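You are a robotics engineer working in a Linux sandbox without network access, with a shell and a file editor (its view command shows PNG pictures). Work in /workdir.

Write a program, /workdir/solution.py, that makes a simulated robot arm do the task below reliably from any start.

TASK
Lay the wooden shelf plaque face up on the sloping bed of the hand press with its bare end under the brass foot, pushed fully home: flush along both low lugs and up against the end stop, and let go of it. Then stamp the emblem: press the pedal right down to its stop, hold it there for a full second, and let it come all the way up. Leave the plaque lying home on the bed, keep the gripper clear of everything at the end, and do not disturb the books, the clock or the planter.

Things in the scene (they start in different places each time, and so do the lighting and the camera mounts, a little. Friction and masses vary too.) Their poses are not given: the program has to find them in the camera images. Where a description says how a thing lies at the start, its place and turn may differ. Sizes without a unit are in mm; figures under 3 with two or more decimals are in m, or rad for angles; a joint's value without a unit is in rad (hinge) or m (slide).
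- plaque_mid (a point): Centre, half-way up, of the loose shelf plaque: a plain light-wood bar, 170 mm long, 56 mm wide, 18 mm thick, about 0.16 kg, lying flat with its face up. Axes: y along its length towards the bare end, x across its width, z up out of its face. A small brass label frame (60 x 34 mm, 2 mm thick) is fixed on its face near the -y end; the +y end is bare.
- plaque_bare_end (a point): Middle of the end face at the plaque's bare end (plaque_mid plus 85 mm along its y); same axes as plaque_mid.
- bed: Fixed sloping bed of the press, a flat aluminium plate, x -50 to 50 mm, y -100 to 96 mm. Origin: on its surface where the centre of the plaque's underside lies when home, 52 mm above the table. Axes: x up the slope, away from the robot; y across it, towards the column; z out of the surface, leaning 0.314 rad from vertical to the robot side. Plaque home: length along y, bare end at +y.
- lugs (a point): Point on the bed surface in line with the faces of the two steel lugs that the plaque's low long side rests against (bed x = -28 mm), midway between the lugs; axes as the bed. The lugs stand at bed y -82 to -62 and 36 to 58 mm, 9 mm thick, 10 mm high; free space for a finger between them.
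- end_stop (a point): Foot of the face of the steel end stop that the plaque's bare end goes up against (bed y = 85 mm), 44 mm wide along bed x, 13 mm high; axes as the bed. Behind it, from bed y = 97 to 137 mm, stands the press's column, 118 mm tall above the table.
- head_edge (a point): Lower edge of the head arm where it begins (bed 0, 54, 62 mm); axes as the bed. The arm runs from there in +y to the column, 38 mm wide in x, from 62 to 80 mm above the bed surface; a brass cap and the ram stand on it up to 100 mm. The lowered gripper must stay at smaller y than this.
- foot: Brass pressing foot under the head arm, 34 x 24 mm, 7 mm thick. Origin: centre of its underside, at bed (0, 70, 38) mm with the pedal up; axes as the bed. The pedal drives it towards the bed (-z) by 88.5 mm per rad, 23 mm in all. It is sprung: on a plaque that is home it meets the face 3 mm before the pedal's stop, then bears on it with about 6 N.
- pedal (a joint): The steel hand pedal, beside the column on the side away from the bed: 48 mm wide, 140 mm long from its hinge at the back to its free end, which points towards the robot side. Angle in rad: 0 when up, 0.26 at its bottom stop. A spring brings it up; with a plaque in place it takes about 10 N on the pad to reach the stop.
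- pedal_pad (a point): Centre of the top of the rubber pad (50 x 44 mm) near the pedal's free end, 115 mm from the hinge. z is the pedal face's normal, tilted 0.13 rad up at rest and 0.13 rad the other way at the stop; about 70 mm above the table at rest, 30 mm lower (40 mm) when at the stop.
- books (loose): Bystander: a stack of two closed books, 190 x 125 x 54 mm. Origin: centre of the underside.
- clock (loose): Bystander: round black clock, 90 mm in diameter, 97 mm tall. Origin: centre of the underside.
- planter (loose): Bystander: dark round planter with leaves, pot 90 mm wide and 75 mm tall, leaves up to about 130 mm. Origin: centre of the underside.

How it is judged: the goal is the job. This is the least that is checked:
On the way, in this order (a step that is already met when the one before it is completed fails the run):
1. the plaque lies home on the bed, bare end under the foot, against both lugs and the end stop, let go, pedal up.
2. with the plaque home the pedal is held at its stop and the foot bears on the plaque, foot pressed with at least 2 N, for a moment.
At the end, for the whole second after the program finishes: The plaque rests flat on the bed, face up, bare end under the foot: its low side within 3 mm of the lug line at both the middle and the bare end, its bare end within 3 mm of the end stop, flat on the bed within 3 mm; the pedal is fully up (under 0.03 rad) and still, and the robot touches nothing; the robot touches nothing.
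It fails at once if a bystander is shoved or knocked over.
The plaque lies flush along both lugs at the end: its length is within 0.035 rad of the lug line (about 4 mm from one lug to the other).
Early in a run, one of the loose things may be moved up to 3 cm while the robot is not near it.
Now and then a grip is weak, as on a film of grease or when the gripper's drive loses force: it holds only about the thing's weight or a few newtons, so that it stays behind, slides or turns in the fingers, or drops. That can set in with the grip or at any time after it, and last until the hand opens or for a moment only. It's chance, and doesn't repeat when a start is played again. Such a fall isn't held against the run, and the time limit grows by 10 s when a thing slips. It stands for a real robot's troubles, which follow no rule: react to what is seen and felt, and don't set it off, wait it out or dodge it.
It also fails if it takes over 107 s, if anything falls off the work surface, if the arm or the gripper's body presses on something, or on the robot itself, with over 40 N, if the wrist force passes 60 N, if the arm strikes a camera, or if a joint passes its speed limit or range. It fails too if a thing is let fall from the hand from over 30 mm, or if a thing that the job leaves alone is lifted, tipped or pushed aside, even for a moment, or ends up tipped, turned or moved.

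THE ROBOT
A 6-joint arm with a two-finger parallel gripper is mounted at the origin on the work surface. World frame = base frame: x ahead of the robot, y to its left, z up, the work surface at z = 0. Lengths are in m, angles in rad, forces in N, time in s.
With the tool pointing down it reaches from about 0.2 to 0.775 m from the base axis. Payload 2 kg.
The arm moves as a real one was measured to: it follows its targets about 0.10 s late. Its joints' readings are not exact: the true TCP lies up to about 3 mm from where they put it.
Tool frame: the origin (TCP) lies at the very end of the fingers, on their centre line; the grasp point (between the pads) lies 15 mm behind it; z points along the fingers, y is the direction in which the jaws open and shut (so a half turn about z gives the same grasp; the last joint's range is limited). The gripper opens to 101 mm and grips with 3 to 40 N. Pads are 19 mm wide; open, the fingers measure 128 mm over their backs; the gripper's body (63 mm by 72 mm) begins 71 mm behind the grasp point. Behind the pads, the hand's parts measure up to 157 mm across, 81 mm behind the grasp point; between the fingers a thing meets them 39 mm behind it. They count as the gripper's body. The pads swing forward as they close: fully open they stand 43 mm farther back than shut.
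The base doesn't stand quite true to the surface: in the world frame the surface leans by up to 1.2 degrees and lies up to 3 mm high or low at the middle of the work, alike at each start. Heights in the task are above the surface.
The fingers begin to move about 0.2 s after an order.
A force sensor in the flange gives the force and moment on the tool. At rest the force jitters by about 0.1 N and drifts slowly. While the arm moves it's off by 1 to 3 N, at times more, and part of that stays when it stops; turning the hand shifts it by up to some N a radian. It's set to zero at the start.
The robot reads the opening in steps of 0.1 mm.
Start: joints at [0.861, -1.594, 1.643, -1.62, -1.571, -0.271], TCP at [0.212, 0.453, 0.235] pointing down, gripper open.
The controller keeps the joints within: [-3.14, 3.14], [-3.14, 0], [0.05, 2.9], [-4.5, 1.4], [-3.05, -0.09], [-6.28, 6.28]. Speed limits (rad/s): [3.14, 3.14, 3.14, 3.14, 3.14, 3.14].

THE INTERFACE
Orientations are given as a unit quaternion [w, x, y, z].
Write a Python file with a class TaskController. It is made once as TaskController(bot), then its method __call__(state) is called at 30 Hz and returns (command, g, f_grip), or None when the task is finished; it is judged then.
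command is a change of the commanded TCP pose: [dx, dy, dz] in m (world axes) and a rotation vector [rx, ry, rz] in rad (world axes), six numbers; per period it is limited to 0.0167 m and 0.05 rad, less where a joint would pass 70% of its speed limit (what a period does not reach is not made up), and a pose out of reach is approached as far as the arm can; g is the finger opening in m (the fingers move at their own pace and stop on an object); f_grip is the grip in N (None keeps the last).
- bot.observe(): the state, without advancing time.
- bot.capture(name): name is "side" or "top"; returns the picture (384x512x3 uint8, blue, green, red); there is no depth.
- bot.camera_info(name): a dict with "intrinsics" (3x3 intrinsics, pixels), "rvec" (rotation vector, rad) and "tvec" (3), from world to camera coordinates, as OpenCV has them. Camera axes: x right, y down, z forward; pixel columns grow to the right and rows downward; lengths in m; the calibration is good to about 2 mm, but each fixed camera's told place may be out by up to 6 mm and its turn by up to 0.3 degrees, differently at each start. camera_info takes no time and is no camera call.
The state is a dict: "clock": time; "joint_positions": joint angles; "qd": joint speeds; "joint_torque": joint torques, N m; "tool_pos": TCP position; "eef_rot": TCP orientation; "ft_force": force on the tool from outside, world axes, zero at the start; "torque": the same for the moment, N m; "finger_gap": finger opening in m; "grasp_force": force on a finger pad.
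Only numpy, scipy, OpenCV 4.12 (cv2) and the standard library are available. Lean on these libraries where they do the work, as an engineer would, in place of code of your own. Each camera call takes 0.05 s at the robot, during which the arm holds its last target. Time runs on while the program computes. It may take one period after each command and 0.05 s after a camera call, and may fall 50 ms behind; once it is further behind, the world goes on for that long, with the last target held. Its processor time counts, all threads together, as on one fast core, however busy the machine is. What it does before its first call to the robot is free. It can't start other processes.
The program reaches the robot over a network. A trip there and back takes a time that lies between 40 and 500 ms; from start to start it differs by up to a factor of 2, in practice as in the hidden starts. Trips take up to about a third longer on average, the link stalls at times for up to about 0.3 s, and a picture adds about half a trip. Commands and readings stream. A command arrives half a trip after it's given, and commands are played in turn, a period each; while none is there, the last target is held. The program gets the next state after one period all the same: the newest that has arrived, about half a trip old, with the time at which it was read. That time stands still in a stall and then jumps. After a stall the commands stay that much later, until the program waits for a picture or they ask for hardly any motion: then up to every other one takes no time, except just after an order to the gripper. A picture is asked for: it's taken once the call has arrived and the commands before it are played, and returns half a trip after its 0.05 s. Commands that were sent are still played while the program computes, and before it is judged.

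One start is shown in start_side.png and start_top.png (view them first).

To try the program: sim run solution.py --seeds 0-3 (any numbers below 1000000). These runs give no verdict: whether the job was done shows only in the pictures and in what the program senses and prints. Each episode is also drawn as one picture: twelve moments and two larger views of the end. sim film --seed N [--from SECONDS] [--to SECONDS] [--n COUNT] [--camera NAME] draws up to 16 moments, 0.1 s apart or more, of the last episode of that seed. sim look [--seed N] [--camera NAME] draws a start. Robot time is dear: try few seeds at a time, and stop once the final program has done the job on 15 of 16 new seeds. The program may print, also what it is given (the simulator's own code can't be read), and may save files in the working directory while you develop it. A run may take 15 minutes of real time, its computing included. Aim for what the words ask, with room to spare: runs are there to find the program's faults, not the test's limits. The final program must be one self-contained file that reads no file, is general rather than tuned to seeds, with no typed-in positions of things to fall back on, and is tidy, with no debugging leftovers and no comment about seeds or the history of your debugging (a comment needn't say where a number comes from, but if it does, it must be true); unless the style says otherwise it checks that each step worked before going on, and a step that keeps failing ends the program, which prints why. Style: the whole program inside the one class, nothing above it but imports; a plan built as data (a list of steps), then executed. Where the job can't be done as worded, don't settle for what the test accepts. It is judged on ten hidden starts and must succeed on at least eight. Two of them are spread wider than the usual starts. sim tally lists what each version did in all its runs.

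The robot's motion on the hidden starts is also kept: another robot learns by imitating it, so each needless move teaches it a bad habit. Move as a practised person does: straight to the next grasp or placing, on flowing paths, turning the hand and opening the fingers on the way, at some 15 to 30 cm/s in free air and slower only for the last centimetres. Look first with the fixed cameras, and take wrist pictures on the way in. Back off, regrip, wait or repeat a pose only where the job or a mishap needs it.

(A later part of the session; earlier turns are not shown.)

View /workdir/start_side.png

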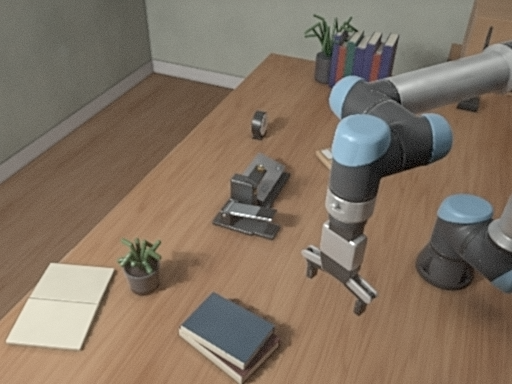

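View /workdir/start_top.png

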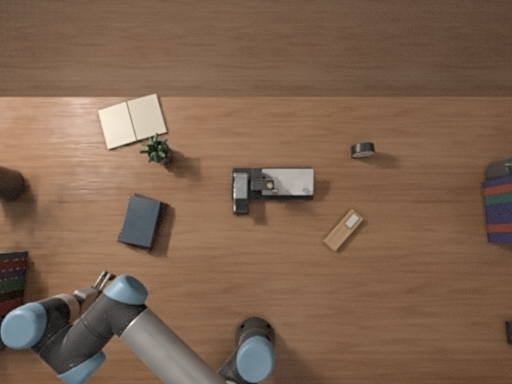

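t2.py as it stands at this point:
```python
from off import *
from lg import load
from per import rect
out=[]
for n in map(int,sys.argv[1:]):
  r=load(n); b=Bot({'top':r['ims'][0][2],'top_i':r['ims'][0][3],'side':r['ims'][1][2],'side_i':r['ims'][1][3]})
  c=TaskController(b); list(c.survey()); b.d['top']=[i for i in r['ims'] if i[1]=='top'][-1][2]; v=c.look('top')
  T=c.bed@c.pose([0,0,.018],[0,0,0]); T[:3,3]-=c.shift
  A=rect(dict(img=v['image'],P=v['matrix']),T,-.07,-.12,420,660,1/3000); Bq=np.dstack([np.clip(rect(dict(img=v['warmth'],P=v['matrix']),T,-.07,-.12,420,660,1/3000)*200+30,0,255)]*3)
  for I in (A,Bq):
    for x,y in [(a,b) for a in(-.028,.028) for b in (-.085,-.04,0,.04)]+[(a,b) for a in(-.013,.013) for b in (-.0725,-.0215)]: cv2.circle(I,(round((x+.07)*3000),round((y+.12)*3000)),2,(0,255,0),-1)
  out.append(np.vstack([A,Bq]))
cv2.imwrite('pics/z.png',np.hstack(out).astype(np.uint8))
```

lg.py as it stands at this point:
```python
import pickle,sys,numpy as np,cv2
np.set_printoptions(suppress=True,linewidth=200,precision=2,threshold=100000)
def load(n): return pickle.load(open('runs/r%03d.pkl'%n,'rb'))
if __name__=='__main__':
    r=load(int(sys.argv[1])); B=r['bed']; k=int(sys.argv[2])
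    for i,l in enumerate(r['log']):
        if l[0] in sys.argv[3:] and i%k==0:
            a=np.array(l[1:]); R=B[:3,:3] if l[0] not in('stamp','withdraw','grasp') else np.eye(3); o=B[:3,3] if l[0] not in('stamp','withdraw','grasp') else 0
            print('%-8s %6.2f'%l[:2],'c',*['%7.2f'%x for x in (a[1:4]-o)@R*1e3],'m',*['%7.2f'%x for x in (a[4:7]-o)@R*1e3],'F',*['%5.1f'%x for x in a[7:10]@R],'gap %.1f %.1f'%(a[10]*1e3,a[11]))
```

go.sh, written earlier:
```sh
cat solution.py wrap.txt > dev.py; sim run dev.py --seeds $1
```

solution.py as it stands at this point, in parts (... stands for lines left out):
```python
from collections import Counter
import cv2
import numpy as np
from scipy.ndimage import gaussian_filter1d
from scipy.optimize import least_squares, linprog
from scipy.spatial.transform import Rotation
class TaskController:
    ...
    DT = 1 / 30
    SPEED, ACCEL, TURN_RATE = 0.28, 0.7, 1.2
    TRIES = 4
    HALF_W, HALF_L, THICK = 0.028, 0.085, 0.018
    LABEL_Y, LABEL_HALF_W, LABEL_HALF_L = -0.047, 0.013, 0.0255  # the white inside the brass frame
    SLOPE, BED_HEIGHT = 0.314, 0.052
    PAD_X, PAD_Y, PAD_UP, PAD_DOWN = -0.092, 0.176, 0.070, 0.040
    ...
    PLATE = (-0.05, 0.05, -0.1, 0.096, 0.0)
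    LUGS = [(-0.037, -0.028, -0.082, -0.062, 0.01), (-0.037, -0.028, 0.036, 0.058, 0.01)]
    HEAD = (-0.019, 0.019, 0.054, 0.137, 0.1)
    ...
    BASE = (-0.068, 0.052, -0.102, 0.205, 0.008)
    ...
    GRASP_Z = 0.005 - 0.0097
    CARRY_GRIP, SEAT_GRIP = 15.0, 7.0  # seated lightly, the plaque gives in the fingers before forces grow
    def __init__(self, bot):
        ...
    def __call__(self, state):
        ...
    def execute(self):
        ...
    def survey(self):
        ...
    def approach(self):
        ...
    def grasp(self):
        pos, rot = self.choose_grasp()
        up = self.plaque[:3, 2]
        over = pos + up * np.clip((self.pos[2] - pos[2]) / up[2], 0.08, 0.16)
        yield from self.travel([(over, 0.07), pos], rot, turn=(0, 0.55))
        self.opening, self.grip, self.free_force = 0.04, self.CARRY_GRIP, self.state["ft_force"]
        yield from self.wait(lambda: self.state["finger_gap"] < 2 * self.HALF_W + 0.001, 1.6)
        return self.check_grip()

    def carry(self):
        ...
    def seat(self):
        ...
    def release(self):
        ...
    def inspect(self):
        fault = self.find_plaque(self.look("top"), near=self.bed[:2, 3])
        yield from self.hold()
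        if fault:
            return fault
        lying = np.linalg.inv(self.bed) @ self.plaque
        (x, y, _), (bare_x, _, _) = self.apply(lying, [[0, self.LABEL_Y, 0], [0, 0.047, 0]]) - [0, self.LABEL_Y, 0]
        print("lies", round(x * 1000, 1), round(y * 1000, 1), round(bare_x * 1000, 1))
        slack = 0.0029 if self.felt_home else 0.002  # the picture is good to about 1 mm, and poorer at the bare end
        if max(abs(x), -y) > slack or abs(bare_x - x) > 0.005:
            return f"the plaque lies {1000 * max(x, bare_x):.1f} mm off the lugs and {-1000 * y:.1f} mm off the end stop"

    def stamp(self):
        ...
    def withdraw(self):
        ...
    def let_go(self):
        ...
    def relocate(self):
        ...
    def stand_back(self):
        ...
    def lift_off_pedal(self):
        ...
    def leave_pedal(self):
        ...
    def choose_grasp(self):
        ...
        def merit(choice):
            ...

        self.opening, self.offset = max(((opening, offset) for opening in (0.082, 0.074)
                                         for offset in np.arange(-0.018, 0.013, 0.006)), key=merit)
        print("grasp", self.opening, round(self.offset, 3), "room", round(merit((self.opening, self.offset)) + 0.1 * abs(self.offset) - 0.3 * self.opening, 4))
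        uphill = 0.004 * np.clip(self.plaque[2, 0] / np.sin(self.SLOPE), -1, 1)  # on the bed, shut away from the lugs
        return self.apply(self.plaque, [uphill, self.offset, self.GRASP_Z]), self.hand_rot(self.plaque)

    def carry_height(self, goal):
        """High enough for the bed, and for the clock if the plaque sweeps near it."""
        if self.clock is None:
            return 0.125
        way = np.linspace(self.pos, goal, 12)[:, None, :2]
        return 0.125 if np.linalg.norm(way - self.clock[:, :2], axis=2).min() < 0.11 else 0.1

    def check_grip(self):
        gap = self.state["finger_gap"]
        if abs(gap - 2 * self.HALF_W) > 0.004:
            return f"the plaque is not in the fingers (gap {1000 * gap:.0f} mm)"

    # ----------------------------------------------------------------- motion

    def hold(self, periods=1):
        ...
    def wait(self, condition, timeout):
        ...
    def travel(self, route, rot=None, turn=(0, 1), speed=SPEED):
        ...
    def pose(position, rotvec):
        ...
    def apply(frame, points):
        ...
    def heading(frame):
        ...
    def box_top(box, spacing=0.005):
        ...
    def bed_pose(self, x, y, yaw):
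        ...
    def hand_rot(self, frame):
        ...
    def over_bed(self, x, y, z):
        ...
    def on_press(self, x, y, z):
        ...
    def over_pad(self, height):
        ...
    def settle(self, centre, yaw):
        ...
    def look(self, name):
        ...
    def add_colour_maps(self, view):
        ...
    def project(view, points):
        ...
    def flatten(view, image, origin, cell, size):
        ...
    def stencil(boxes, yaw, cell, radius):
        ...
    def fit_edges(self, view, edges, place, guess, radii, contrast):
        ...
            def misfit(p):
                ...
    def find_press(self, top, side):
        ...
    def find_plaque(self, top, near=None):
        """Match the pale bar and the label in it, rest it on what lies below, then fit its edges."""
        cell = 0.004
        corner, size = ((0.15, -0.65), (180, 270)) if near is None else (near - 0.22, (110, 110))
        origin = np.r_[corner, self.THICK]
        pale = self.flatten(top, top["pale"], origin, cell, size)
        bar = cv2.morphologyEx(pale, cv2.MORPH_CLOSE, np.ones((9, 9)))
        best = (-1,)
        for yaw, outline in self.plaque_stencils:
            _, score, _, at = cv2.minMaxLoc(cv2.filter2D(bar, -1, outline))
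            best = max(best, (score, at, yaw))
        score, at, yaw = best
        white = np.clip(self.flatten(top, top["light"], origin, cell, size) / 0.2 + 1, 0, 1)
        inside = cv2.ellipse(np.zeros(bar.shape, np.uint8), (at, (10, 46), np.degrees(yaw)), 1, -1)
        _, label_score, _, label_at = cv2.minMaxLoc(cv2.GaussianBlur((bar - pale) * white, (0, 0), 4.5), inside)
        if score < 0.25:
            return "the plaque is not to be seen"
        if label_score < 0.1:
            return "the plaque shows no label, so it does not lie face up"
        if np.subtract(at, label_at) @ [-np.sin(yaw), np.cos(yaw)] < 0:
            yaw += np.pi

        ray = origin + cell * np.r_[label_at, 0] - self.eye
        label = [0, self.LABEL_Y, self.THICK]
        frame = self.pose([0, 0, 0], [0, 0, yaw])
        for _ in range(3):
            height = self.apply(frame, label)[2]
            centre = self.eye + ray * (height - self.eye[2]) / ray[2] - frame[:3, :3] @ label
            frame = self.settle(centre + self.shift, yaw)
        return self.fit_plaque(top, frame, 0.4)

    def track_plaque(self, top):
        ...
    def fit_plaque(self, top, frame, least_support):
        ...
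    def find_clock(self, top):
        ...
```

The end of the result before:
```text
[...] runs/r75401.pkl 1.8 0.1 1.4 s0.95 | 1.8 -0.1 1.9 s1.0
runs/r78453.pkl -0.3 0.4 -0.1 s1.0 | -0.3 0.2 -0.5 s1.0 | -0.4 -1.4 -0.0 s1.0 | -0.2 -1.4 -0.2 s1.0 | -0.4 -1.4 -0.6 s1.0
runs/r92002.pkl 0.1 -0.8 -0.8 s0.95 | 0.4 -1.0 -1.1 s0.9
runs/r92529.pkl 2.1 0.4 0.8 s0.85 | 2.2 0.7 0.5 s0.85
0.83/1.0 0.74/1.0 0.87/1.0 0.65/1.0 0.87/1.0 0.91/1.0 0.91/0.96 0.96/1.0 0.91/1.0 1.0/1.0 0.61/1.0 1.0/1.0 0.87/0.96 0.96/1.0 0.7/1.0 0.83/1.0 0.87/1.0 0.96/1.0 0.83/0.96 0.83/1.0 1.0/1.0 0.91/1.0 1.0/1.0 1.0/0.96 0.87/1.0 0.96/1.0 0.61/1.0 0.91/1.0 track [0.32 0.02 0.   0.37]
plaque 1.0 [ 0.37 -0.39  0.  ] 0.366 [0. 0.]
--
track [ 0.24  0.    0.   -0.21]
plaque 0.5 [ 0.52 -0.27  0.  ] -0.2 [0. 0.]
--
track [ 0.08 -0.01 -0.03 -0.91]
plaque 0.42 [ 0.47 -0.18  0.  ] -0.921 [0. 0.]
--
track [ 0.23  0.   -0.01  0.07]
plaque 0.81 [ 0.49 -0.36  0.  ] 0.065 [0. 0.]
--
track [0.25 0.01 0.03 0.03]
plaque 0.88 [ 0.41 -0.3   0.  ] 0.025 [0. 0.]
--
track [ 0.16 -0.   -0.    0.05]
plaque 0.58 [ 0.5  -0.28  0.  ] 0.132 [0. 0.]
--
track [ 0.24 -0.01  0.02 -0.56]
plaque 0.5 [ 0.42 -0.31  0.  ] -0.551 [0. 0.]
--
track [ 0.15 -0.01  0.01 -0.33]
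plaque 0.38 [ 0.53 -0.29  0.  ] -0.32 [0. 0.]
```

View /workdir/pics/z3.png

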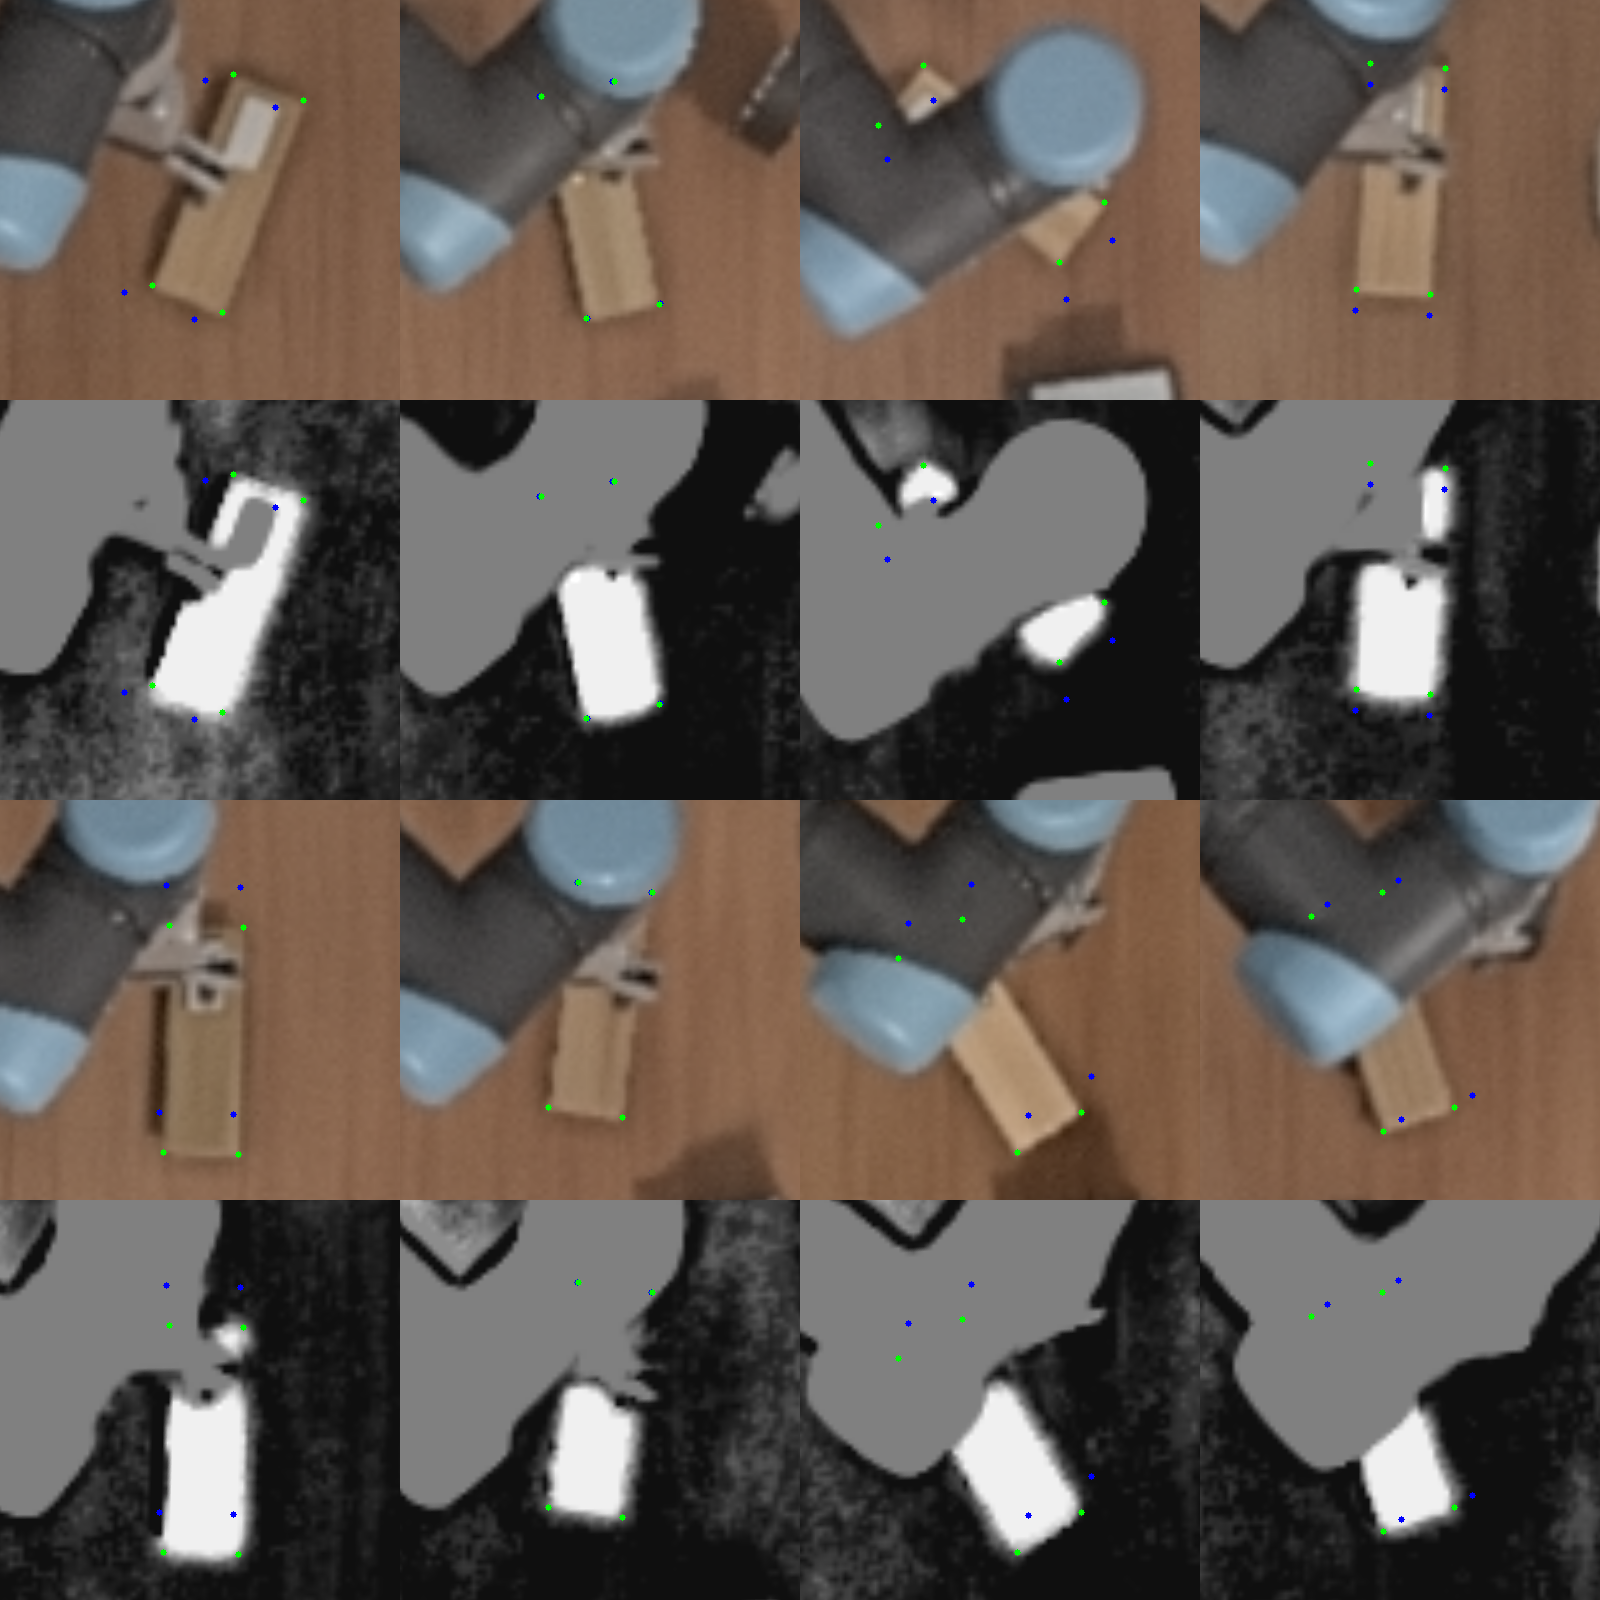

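```bash
cd /workdir; sed -i 's/self.fit_plaque(top, frame, 0.4)/self.fit_plaque(top, frame, 0.3)/' solution.py
cat > fault.txt <<'E'

_W=TaskController
class TaskController(_W):
    n=None
    def __call__(s,st):
        r=super().__call__(st)
        if r is None: return r
        if s.n is None and s.step=='carry':
            y=(s.pos-s.bed[:3,3])@s.bed[:3,1]
            if y>YDROP: s.n=0
        if s.n is not None and s.n<NOPEN:
            s.n+=1; return r[0],0.062,r[2]
        return r
E
i=0; for cfg in "-9 12 20" "-0.25 7 22" "-0.17 7 23"; do set -- $cfg; cat solution.py wrap.txt > dev.py; sed "s/YDROP/$1/;s/NOPEN/$2/" fault.txt >> dev.py; sim run dev.py --seeds $3 | grep -v -e clock ; done
```

```text
seed 20: ran (25.83 s, 0.37 s of it while the program computed)
  peaks (forces smoothed over 0.04 s; joint_speed as a share of its limit): {'wrist_N': 26.91, 'joint_speed': 0.42}
  printed:
    runs/r813.pkl
    press [0.5276 0.1211 0.0123] [6.3 1.1 4.2] 1.0
    plaque 1.0 [ 0.4895 -0.3317  0.    ] 0.944 [0. 0.]
    grasp 0.082 0.0 room 0.012
    track [ 0.215  0.    -0.021  0.944]
    plaque 0.77 [ 0.489  -0.3551  0.    ] 0.943 [0. 0.]
    grasp 0.082 0.0 room 0.012
    carry failed at 7.2 s: the plaque is not in the fingers (gap 62 mm)
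    plaque 1.0 [ 0.4879 -0.3557  0.    ] 0.94 [0. 0.]
    grasp 0.082 0.0 room 0.012
    seat 17.0333 [ True  True  True] [-1.2  4.5  4.3]
    plaque 0.95 [0.526  0.1222 0.0515] 0.039 [-0.31 -0.  ]
    lies -0.3 1.1 -2.9
    stop 21.7583 0.041321811528093125
    plaque 0.85 [0.5256 0.1222 0.0514] 0.049 [-0.31 -0.  ]
    lies -0.2 1.1 -3.8
    Done: the plaque is stamped and lies home.
seed 20 drawn, picture: /workdir/pics/film_45_20.png
1 run
seed 22: ran (28.12 s, 0.28 s of it while the program computed)
  peaks (forces smoothed over 0.04 s; joint_speed as a share of its limit): {'wrist_N': 22.87, 'joint_speed': 0.42}
  printed:
    runs/r10636.pkl
    press [0.6667 0.0509 0.0761] [-3.5  5.8  1.2] 1.0
    plaque 0.96 [ 0.5142 -0.2569  0.    ] 0.745 [0. 0.]
    grasp 0.082 0.0 room 0.012
    track [0.239 0.    0.003 0.745]
    plaque 0.81 [ 0.5147 -0.2571  0.    ] 0.752 [0. 0.]
    grasp 0.082 0.0 room 0.012
    carry failed at 8.2 s: the plaque is not in the fingers (gap 62 mm)
    plaque 0.96 [ 0.5905 -0.1433  0.    ] 0.628 [0. 0.]
    grasp 0.082 0.0 room 0.012
    seat 18.175 [ True  True  True] [4.5 7.4 0.7]
    plaque 0.8 [0.6662 0.0517 0.0519] 0.077 [-0.31 -0.02]
    lies -0.4 0.9 -0.5
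    stop 23.7833 0.04045024576818779
    plaque 0.75 [0.6658 0.0514 0.0517] 0.088 [-0.31 -0.02]
    lies -0.3 0.7 -1.5
    Done: the plaque is stamped and lies home.
seed 22 drawn, picture: /workdir/pics/film_46_22.png
1 run
seed 23: ran (26.81 s, 0.41 s of it while the program computed)
  peaks (forces smoothed over 0.04 s; joint_speed as a share of its limit): {'wrist_N': 27.33, 'joint_speed': 0.44}
  printed:
    runs/r74263.pkl
    press [ 0.5371 -0.041  -0.195 ] [-0.6  7.  13.6] 1.0
    plaque 1.0 [ 0.542  -0.3437  0.    ] -0.459 [0. 0.]
    grasp 0.082 0.0 room 0.012
    track [ 0.282  0.009 -0.018 -0.459]
    plaque 0.62 [ 0.552  -0.3642  0.    ] -0.464 [0. 0.]
    grasp 0.082 0.0 room 0.012
    carry failed at 8.8 s: the plaque is not in the fingers (gap 62 mm)
    plaque 0.88 [ 0.4791 -0.2004  0.0302] -0.437 [-0.14 -0.3 ]
    grasp 0.082 0.0 room 0.012
    seat 17.5417 [ True  True  True] [3.1 3.6 7.1]
    plaque 0.8 [ 0.5384 -0.0416  0.0525] -0.212 [-0.3   0.06]
    lies 0.7 -0.4 2.3
    stop 22.625 0.04013931102276446
    plaque 0.75 [ 0.5384 -0.0414  0.0525] -0.214 [-0.3   0.06]
    lies 0.6 -0.1 2.4
    Done: the plaque is stamped and lies home.
seed 23 drawn, picture: /workdir/pics/film_47_23.png
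1 run
```

```bash
cd /workdir; sim film --seed 23 --from 8 --to 17 --n 16 --camera side; i=0; for cfg in "-0.10 7 24" "-0.06 7 25" "-0.03 9 26"; do set -- $cfg; cat solution.py wrap.txt > dev.py; sed "s/YDROP/$1/;s/NOPEN/$2/" fault.txt >> dev.py; sim run dev.py --seeds $3 | grep -v -e clock ; done; ls -t pics | head
```

```text
picture: /workdir/pics/part_2_23.png
seed 24: ran (25.77 s, 0.5 s of it while the program computed)
  peaks (forces smoothed over 0.04 s; joint_speed as a share of its limit): {'wrist_N': 37.08, 'joint_speed': 0.35}
  printed:
    runs/r52552.pkl
    press [0.4746 0.0195 0.0017] [  7.8 -11.2   9.1] 0.87
    plaque 1.0 [ 0.3453 -0.2474  0.    ] -0.642 [0. 0.]
    grasp 0.082 0.0 room 0.012
    track [ 0.203 -0.012 -0.024 -0.722]
    plaque 0.65 [ 0.3353 -0.2751  0.    ] -0.65 [0. 0.]
    grasp 0.082 0.0 room 0.012
    carry failed at 8.3 s: the plaque is not in the fingers (gap 62 mm)
    plaque 0.85 [ 0.475  -0.0277  0.0521] 0.054 [-0.31 -0.  ]
    grasp 0.082 0.012 room 0.012
    seat 16.3 [ True  True  True] [2.8 4.8 0.3]
    plaque 0.65 [0.4747 0.0198 0.052 ] 0.01 [-0.31 -0.  ]
    lies 0.5 0.3 -0.3
    stop 21.6083 0.03995643353993485
    plaque 0.65 [0.4745 0.02   0.052 ] 0.012 [-0.31 -0.  ]
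    lies 0.4 0.5 -0.6
    Done: the plaque is stamped and lies home.
seed 24 drawn, picture: /workdir/pics/film_48_24.png
1 run
seed 25: ran (27.37 s, 0.41 s of it while the program computed)
  peaks (forces smoothed over 0.04 s; joint_speed as a share of its limit): {'wrist_N': 29.85, 'joint_speed': 0.39}
  printed:
    runs/r81473.pkl
    press [ 0.5164 -0.0429 -0.0654] [ 0.6  3.5 -2.8] 0.96
    plaque 1.0 [ 0.4266 -0.3152  0.    ] 0.334 [0. 0.]
    grasp 0.082 0.0 room 0.012
    track [0.168 0.    0.003 0.334]
    plaque 0.92 [ 0.4267 -0.3146  0.    ] 0.34 [0. 0.]
    grasp 0.082 0.0 room 0.012
    seat failed at 9.0 s: the plaque is not in the fingers (gap 61 mm)
    plaque 0.85 [ 0.5161 -0.0779  0.0526] -0.091 [-0.31  0.02]
    grasp 0.082 0.0 room 0.012
    seat 17.2083 [ True  True  True] [6.9 3.1 0.7]
    plaque 0.7 [ 0.5184 -0.0437  0.0527] -0.089 [-0.31  0.02]
    lies 1.0 -0.7 3.3
    stop 23.0167 0.039231365074812286
    plaque 0.7 [ 0.5184 -0.044   0.0527] -0.091 [-0.31  0.02]
    lies 1.0 -0.9 3.5
    Done: the plaque is stamped and lies home.
seed 25 drawn, picture: /workdir/pics/film_49_25.png
1 run
seed 26: ran (27.67 s, 0.32 s of it while the program computed)
  peaks (forces smoothed over 0.04 s; joint_speed as a share of its limit): {'wrist_N': 27.82, 'joint_speed': 0.31}
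  printed:
    runs/r27272.pkl
    press [ 0.6088 -0.0542  0.0991] [ 9.7 -2.   3.4] 0.61
    plaque 1.0 [ 0.3923 -0.2585  0.    ] -0.767 [0. 0.]
    grasp 0.082 0.0 room 0.012
    track [ 0.249 -0.003  0.    -0.767]
    plaque 0.69 [ 0.3927 -0.259   0.    ] -0.747 [0. 0.]
    grasp 0.082 0.0 room 0.012
    seat failed at 9.4 s: the plaque is not in the fingers (gap 62 mm)
    plaque 0.8 [ 0.6122 -0.0703  0.0526] 0.084 [-0.31 -0.03]
    grasp 0.082 0.0 room 0.012
    seat 17.1833 [ True  True  True] [4.5 2.3 0.3]
    plaque 0.8 [ 0.6105 -0.0549  0.0525] 0.078 [-0.31 -0.03]
    lies 0.7 -0.8 2.7
    stop 23.125 0.03965887340574909
    plaque 0.75 [ 0.611  -0.0548  0.0527] 0.1 [-0.31 -0.03]
    lies 2.3 -0.8 2.2
    Done: the plaque is stamped and lies home.
seed 26 drawn, picture: /workdir/pics/film_50_26.png
1 run
film_50_26.png
film_49_25.png
film_48_24.png
part_2_23.png
film_47_23.png
film_46_22.png
film_45_20.png
z3.png
z.png
film_44_19.png
```

View /workdir/pics/part_2_23.png

```bash
cd /workdir; python3 t2.py 813 74263 81473 27272 >/dev/null; python3 lg.py 52552 2 carry let_go | awk '$2>7.6 && $2<9.6'; python3 lg.py 27272 3 seat release | awk '$2>15'|head -36
```

View /workdir/pics/z.png

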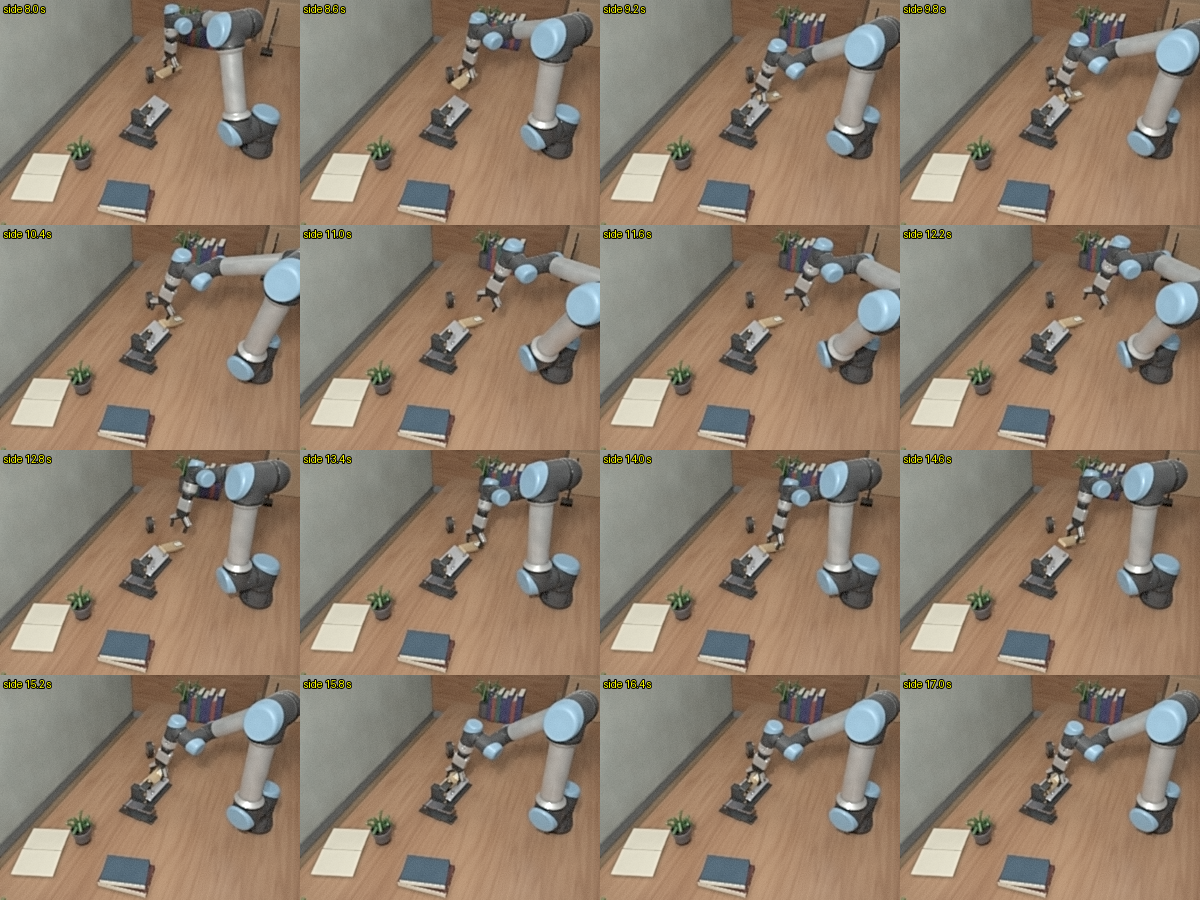

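```text
carry      7.64 c   -5.35 -105.81   50.53 m  -65.83 -207.80   71.70 F  -1.8  -0.5  -1.1 gap 55.5 16.3
carry      7.72 c    2.34  -90.08   44.84 m  -55.13 -190.10   68.23 F  -1.2   0.2  -1.8 gap 55.5 16.3
carry      7.78 c    8.09  -75.51   37.56 m  -45.65 -174.34   65.12 F  -1.9   0.4  -1.9 gap 55.5 16.3
carry      7.86 c   11.23  -63.14   28.86 m  -34.92 -156.63   61.65 F  -1.6  -0.8  -0.9 gap 55.5 16.3
carry      7.92 c   12.06  -53.16   19.58 m  -25.47 -140.87   58.51 F  -1.6  -1.2  -0.6 gap 55.5 12.6
carry      7.99 c   12.05  -44.22   11.91 m  -16.09 -125.12   55.11 F  -0.7  -0.2  -0.7 gap 55.5 12.6
carry      8.06 c   12.01  -35.56    7.12 m   -7.23 -109.28   50.97 F  -0.3  -0.9   0.2 gap 55.5 12.6
carry      8.12 c   12.00  -27.86    4.64 m    0.57  -93.71   45.57 F  -1.6  -0.2  -1.1 gap 55.5 12.6
carry      8.18 c   12.00  -21.75    3.32 m    5.23  -82.60   40.52 F  -2.1  -0.2  -1.5 gap 55.5 12.6
let_go     8.26 c   12.00  -19.38    3.19 m   10.22  -66.39   30.43 F  -0.3  -1.2   0.6 gap 61.8 0.0
let_go     8.32 c   12.00  -19.38    5.37 m   11.55  -56.93   22.67 F  -0.8  -1.6  -1.1 gap 62.0 0.0
let_go     8.39 c   12.00  -19.38   10.50 m   11.88  -46.21   13.87 F  -1.8  -1.2  -1.0 gap 62.0 0.0
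let_go     8.46 c   12.00  -19.38   18.74 m   11.81  -37.44    8.49 F  -1.0  -0.8  -1.2 gap 58.0 0.0
let_go     8.53 c   12.00  -19.38   29.83 m   13.29  -31.11    6.50 F  -1.8 -10.3  37.5 gap 57.2 19.0
let_go     8.59 c   12.00  -19.38   41.86 m   14.31  -25.19    5.54 F  -0.1  -8.2  36.6 gap 60.3 18.7
let_go     8.66 c   12.00  -19.38   52.51 m   14.31  -21.99    5.41 F   0.8  -6.5  27.1 gap 61.2 13.9
let_go     8.72 c   12.00  -19.38   61.30 m   13.22  -21.52    6.67 F  -4.1 -15.1  13.7 gap 57.9 7.8
let_go     8.79 c   12.00  -19.38   68.23 m   12.14  -19.98   10.38 F  -0.8  -0.8  -2.1 gap 58.7 0.0
let_go     8.85 c   12.00  -19.38   73.28 m   11.79  -19.44   16.49 F  -0.2  -1.0  -0.8 gap 66.2 0.0
let_go     8.92 c   12.00  -19.38   76.47 m   11.80  -19.39   26.38 F  -1.4  -1.0  -0.9 gap 74.5 0.0
let_go     8.99 c   12.00  -19.38   77.88 m   12.04  -19.42   39.23 F  -0.9  -0.1  -0.5 gap 79.9 0.0
let_go     9.06 c   12.00  -19.38   78.11 m   12.20  -19.45   50.00 F  -1.7  -0.5  -1.0 gap 80.0 0.0
seat      15.08 c   11.20  -13.10   -4.45 m    6.01  -16.43   -4.54 F  -0.1   0.2   1.2 gap 55.7 12.4
seat      15.18 c   10.40  -12.20   -4.45 m    6.01  -16.40   -4.45 F  -0.1   0.5  -2.0 gap 55.7 12.0
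seat      15.28 c    9.60  -11.30   -4.45 m    7.62  -16.19   -2.74 F  -0.4  -0.1  -2.3 gap 55.7 12.0
seat      15.38 c    8.80  -10.46   -4.45 m   10.89  -15.35    0.27 F   0.9   0.7  -1.1 gap 55.7 12.0
seat      15.47 c    8.00   -9.56   -4.45 m   11.82  -14.32    1.35 F  -0.1   0.9   0.2 gap 55.7 12.0
seat      15.57 c    7.53   -8.66   -4.45 m   11.43  -13.54   -3.06 F   0.7   0.5  -1.8 gap 55.7 12.0
seat      15.68 c    6.73   -7.76   -4.45 m   10.62  -12.68   -4.48 F   0.5  -0.0   1.0 gap 55.7 12.2
seat      15.78 c    6.04   -6.95   -4.45 m   10.00  -11.87   -4.47 F   0.5  -0.4   0.2 gap 55.7 12.1
seat      15.88 c    5.24   -6.05   -4.45 m    9.22  -11.02   -4.44 F   0.4  -0.1  -0.0 gap 55.7 12.1
seat      15.98 c    4.44   -5.15   -4.45 m    8.36  -10.03   -4.46 F   0.0   0.3  -0.1 gap 55.7 12.1
seat      16.07 c    3.87   -4.27   -4.45 m    7.87   -9.25   -4.43 F   0.6   0.2   0.0 gap 55.7 12.1
seat      16.18 c    3.09   -3.37   -4.45 m    7.09   -8.27   -4.44 F   0.8  -0.4   0.2 gap 55.7 12.1
seat      16.27 c    2.43   -2.53   -4.45 m    6.41   -7.48   -4.45 F   1.1  -0.6   0.5 gap 55.7 12.1
seat      16.38 c    1.66   -1.63   -4.45 m    5.63   -6.57   -4.44 F   1.1   0.3   0.0 gap 55.7 12.1
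seat      16.48 c    0.91   -0.75   -4.45 m    4.91   -5.73   -4.42 F   1.2   0.0   0.4 gap 55.7 12.2
seat      16.54 c    0.51   -0.16   -4.45 m    4.51   -5.16   -4.41 F   2.7  -0.4  -1.4 gap 55.7 11.8
seat      16.68 c    4.47    0.74   -4.45 m    4.26   -4.15   -4.12 F   7.0  -1.3  -1.6 gap 55.7 11.4
seat      16.77 c    4.47    1.62   -4.45 m    3.94   -3.38   -3.94 F   8.0  -1.4  -1.5 gap 55.7 10.6
seat      16.88 c    4.47    2.28   -4.45 m    3.71   -2.72   -3.72 F  11.5  -2.6  -2.0 gap 55.7 10.4
seat      16.98 c    4.47    2.88   -4.45 m    3.59   -2.12   -3.45 F  15.7  -3.8  -1.7 gap 55.7 10.6
seat      17.08 c    4.47    3.47   -4.45 m    3.53   -1.37   -3.17 F  15.6  -4.0  -0.8 gap 55.7 10.8
release   17.18 c    4.47    2.27   -4.45 m    4.12   -0.69   -4.03 F  -0.2  -8.1   0.5 gap 55.7 10.5
release   17.27 c    4.47    2.27   -4.45 m    4.30   -0.52   -4.20 F  -1.7 -12.5   0.8 gap 55.7 10.6
release   17.36 c    4.47    2.27   -4.45 m    4.31   -0.43   -4.15 F  -1.8 -15.9  -0.1 gap 55.7 10.6
release   17.48 c    4.47    2.27   -4.45 m    4.32   -0.32   -4.04 F  -2.1 -20.0  -0.3 gap 55.7 10.7
release   17.58 c    4.47    2.27   -4.45 m    4.33   -0.21   -3.95 F  -2.0 -21.4  -0.7 gap 55.7 10.7
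release   17.68 c    4.47    2.27   -4.45 m    4.30   -0.36   -4.01 F  -2.1 -18.2  -0.6 gap 55.7 10.7
release   17.77 c    4.47    2.27   -4.45 m    4.30   -0.37   -4.10 F  -2.1 -17.0  -0.4 gap 55.7 10.7
release   17.88 c    4.47    2.27   -2.98 m    4.41    1.75   -4.42 F   0.9   0.5  -0.3 gap 62.9 0.0
release   17.98 c    4.47    2.27    4.29 m    4.42    2.20   -4.47 F   0.8   0.4  -0.3 gap 73.8 0.0
release   18.08 c    4.47    2.27   18.55 m    4.43    2.25   -4.49 F   0.9   0.4  -0.3 gap 74.0 0.0
release   18.18 c    3.47    2.70   39.69 m    4.47    2.26   -4.45 F   1.0   0.3  -0.6 gap 74.0 0.0
release   18.28 c   -4.76    6.22   64.36 m    4.44    2.29   -4.48 F   0.9   0.2  -0.5 gap 74.0 0.0
release   18.38 c  -23.05   14.06   83.15 m    4.33    2.30   -4.03 F   0.9   0.6  -0.9 gap 74.0 0.0
release   18.48 c  -45.41   25.30   95.30 m    4.15    2.35    0.64 F   0.3   0.4  -1.4 gap 74.0 0.0
release   18.58 c  -64.36   43.14  104.24 m    4.15    2.35   11.60 F  -0.1   0.5  -1.6 gap 74.0 0.0
```

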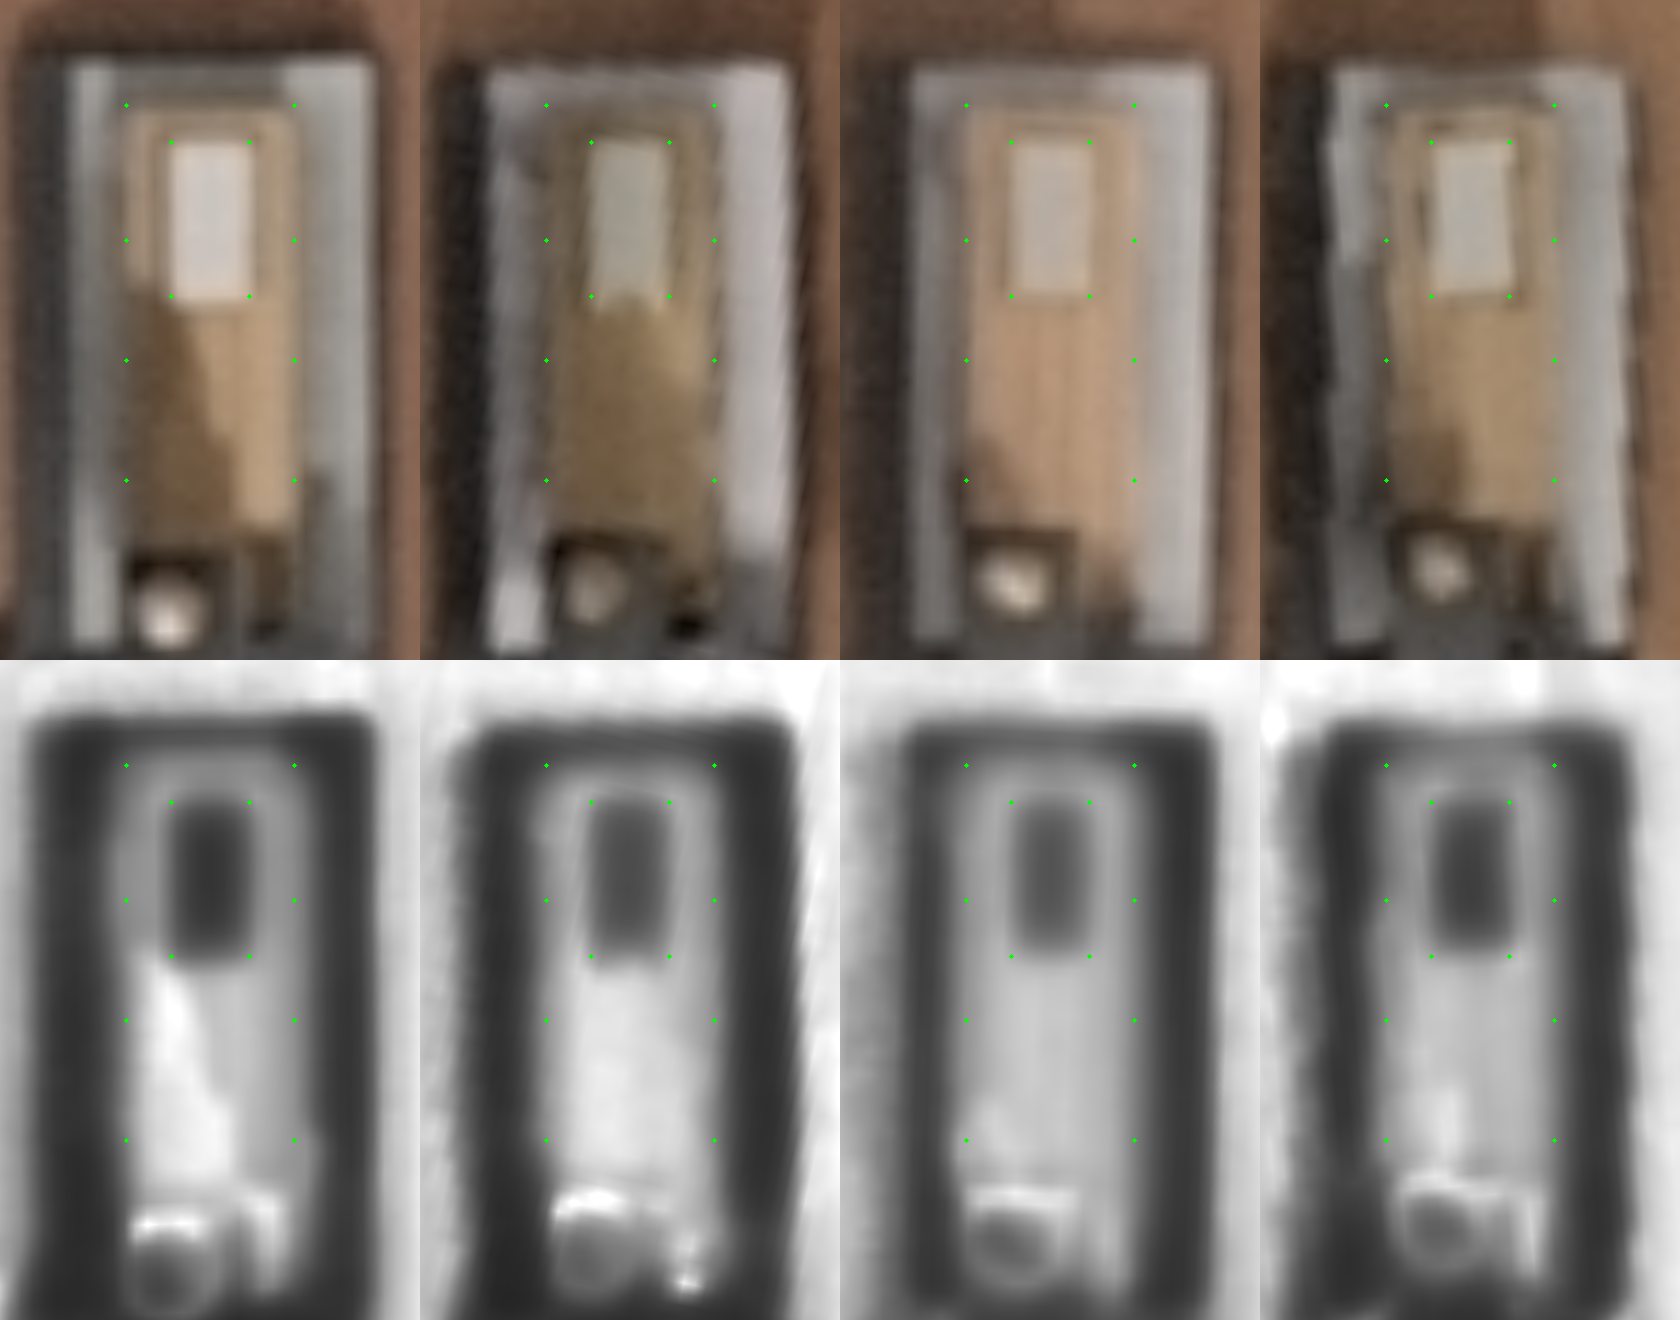

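```bash
cd /workdir; python3 - <<'E'
s=open('solution.py').read()
def rep(a,b):
    global s
    assert s.count(a)==1,a
    s=s.replace(a,b)
def between(a,b,new):
    global s
    i=s.index(a); j=s.index(b,i); s=s[:i]+new+s[j:]
rep("self.free_force = 0.04, self","self.free_force = 0.049, self")
rep("abs(bare_x - x) > 0.005:","abs(bare_x - x) > 2.2 * slack:")
between("    def carry_height","    def check_grip",'''    def carry_height(self, goal):
        """High enough for the bed, and for the clock or the press's head if the plaque sweeps near them."""
        way = np.linspace(self.pos, goal, 12)[:, None, :2]
        tall = [(self.apply(self.bed, self.box_top(self.HEAD)), 0.18), (self.clock, 0.125)]
        for points, height in tall:
            if points is None or np.linalg.norm(way - points[:, :2], axis=2).min() < 0.11:
                return height
        return 0.1

''')
open('solution.py','w').write(s)
E
cat > fault2.txt <<'E'

_W=TaskController
class TaskController(_W):
    first=True
    def choose_grasp(s):
        p,r=super().choose_grasp()
        return (p+OFF*s.plaque[:3,1] if s.first else p),r
    def __call__(s,st):
        r=super().__call__(st)
        if r is None: return r
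        if s.step in('release','let_go'): s.first=False
        return (r[0],r[1],3.0) if s.first else r
E
for cfg in "0.035 27" "-0.035 21"; do set -- $cfg; cat solution.py wrap.txt > dev.py; sed "s/OFF/$1/" fault2.txt >> dev.py; sim run dev.py --seeds $2 | grep -v -e clock ; done; bash go.sh 8-9 | grep -v clock;  bash go.sh 1 | grep -v clock
```

```text
seed 27: ran (33.16 s, 0.42 s of it while the program computed)
  peaks (forces smoothed over 0.04 s; joint_speed as a share of its limit): {'wrist_N': 24.13, 'joint_speed': 0.3}
  printed:
    runs/r12366.pkl
    press [ 0.5666  0.1034 -0.081 ] [ -8.6   5.9 -10.8] 0.91
    plaque 1.0 [ 0.5187 -0.3848  0.    ] -0.414 [0. 0.]
    grasp 0.082 0.0 room 0.012
    track [ 0.187  0.012 -0.021 -0.414]
    plaque 0.54 [ 0.5315 -0.4092  0.    ] -0.41 [0. 0.]
    grasp 0.082 0.0 room 0.012
    seat 13.6083 [ True False  True] [ 4.5 18.   3.7]
    plaque 0.75 [0.5654 0.0823 0.0522] -0.107 [-0.31  0.03]
    lies -0.7 -21.2 1.9
    inspect failed at 16.2 s: the plaque lies 1.9 mm off the lugs and 21.2 mm off the end stop
    plaque 0.7 [0.5662 0.0889 0.0523] -0.107 [-0.31  0.03]
    grasp 0.082 0.0 room 0.012
    seat 24.375 [ True  True  True] [5.9 9.3 0.4]
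    plaque 0.8 [0.5681 0.105  0.0525] -0.114 [-0.31  0.03]
    lies -0.1 1.7 3.1
    stop 29.1083 0.04045390362017907
    plaque 0.8 [0.5685 0.1057 0.0526] -0.117 [-0.31  0.03]
    lies 0.1 2.4 3.6
    Done: the plaque is stamped and lies home.
seed 27 drawn, picture: /workdir/pics/film_51_27.png
1 run
seed 21: ran (30.14 s, 0.4 s of it while the program computed)
  peaks (forces smoothed over 0.04 s; joint_speed as a share of its limit): {'wrist_N': 25.63, 'joint_speed': 0.43}
  printed:
    runs/r64899.pkl
    press [ 0.5376  0.0994 -0.2078] [-14.9   1.4   5.2] 0.91
    plaque 1.0 [ 0.4612 -0.2026  0.    ] -0.54 [0. 0.]
    grasp 0.082 0.0 room 0.012
    track [ 0.235  0.012 -0.027 -0.54 ]
    plaque 0.77 [ 0.477  -0.2277  0.    ] -0.539 [0. 0.]
    grasp 0.082 0.0 room 0.012
    carry failed at 8.8 s: the plaque is not in the fingers (gap 50 mm)
    plaque 0.73 [ 0.4136 -0.0317  0.    ] -1.827 [ 0. -0.]
    grasp 0.082 0.0 room 0.012
    seat 20.1333 [ True  True  True] [ 4.2 -6.8  0.6]
    plaque 0.6 [0.5368 0.0998 0.0517] -0.208 [-0.3   0.06]
    lies -1.0 0.2 -1.0
    stop 25.75 0.040829114590336904
    plaque 0.75 [0.5354 0.1001 0.0512] -0.179 [-0.3   0.06]
    lies -1.0 0.2 -3.9
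    Done: the plaque is stamped and lies home.
seed 21 drawn, picture: /workdir/pics/film_52_21.png
1 run
seed 8: ran (20.85 s, 0.38 s of it while the program computed)
  peaks (forces smoothed over 0.04 s; joint_speed as a share of its limit): {'wrist_N': 25.09, 'joint_speed': 0.32}
  printed:
    runs/r93859.pkl
    press [0.6067 0.0608 0.1469] [-2.5 -3.7 -2.3] 1.0
    plaque 1.0 [ 0.4086 -0.3541  0.    ] -0.414 [0. 0.]
    grasp 0.082 0.0 room 0.012
    track [ 0.268  0.015  0.006 -0.414]
    plaque 0.85 [ 0.424  -0.3507  0.    ] -0.411 [0. 0.]
    grasp 0.082 0.0 room 0.012
    seat 11.825 [ True  True  True] [4.3 5.  2.5]
    plaque 0.65 [0.6059 0.0622 0.0518] 0.172 [-0.31 -0.05]
    lies 0.7 1.5 -1.8
    stop 16.8083 0.040070637276675834
    plaque 0.75 [0.6064 0.062  0.052 ] 0.165 [-0.31 -0.05]
    lies 0.8 1.2 -1.0
    Done: the plaque is stamped and lies home.
seed 9: ran (24.67 s, 0.26 s of it while the program computed)
  peaks (forces smoothed over 0.04 s; joint_speed as a share of its limit): {'wrist_N': 25.23, 'joint_speed': 0.44}
  printed:
    runs/r39136.pkl
    press [ 0.7194 -0.0883  0.1338] [-7.4 11.5 31.1] 0.61
    plaque 1.0 [ 0.5776 -0.2249  0.    ] 0.934 [0. 0.]
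    grasp 0.082 0.0 room 0.012
    track [0.074 0.015 0.006 0.934]
    approach failed at 4.4 s: too little of the plaque is to be seen
    plaque 1.0 [ 0.5962 -0.2175  0.    ] 0.941 [0. 0.]
    grasp 0.082 0.0 room 0.012
    seat 14.9583 [ True  True  True] [-4.2 -0.4  3.3]
    plaque 0.95 [ 0.7222 -0.0878  0.0529] 0.121 [-0.31 -0.04]
    lies 2.4 0.1 3.6
    stop 20.3583 0.04087121664278277
    plaque 0.95 [ 0.722  -0.0878  0.0529] 0.127 [-0.31 -0.04]
    lies 2.4 0.1 3.1
    Done: the plaque is stamped and lies home.
seed 8 drawn, picture: /workdir/pics/film_54_8.png
seed 9 drawn, picture: /workdir/pics/film_54_9.png
2 run
seed 1: ran (20.97 s, 0.39 s of it while the program computed)
  peaks (forces smoothed over 0.04 s; joint_speed as a share of its limit): {'wrist_N': 23.71, 'joint_speed': 0.31}
  printed:
    runs/r5843.pkl
    press [0.6138 0.1488 0.2276] [ 4.  -9.8 -8.2] 0.74
    plaque 1.0 [ 0.4355 -0.3657  0.    ] -0.431 [0. 0.]
    grasp 0.082 0.0 room 0.012
    track [ 0.319  0.027 -0.006 -0.431]
    plaque 0.81 [ 0.4582 -0.3761  0.    ] -0.434 [0. 0.]
    grasp 0.082 0.0 room 0.012
    seat 11.975 [ True  True  True] [4.9 3.7 4.3]
    plaque 0.75 [0.6149 0.1478 0.0523] 0.234 [-0.3  -0.07]
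    lies 1.2 -1.3 0.6
    stop 16.8917 0.04060909116982012
    plaque 0.8 [0.615  0.1478 0.0523] 0.234 [-0.3  -0.07]
    lies 1.3 -1.2 0.7
    Done: the plaque is stamped and lies home.
seed 1 drawn, picture: /workdir/pics/film_55_1.png
1 run
```

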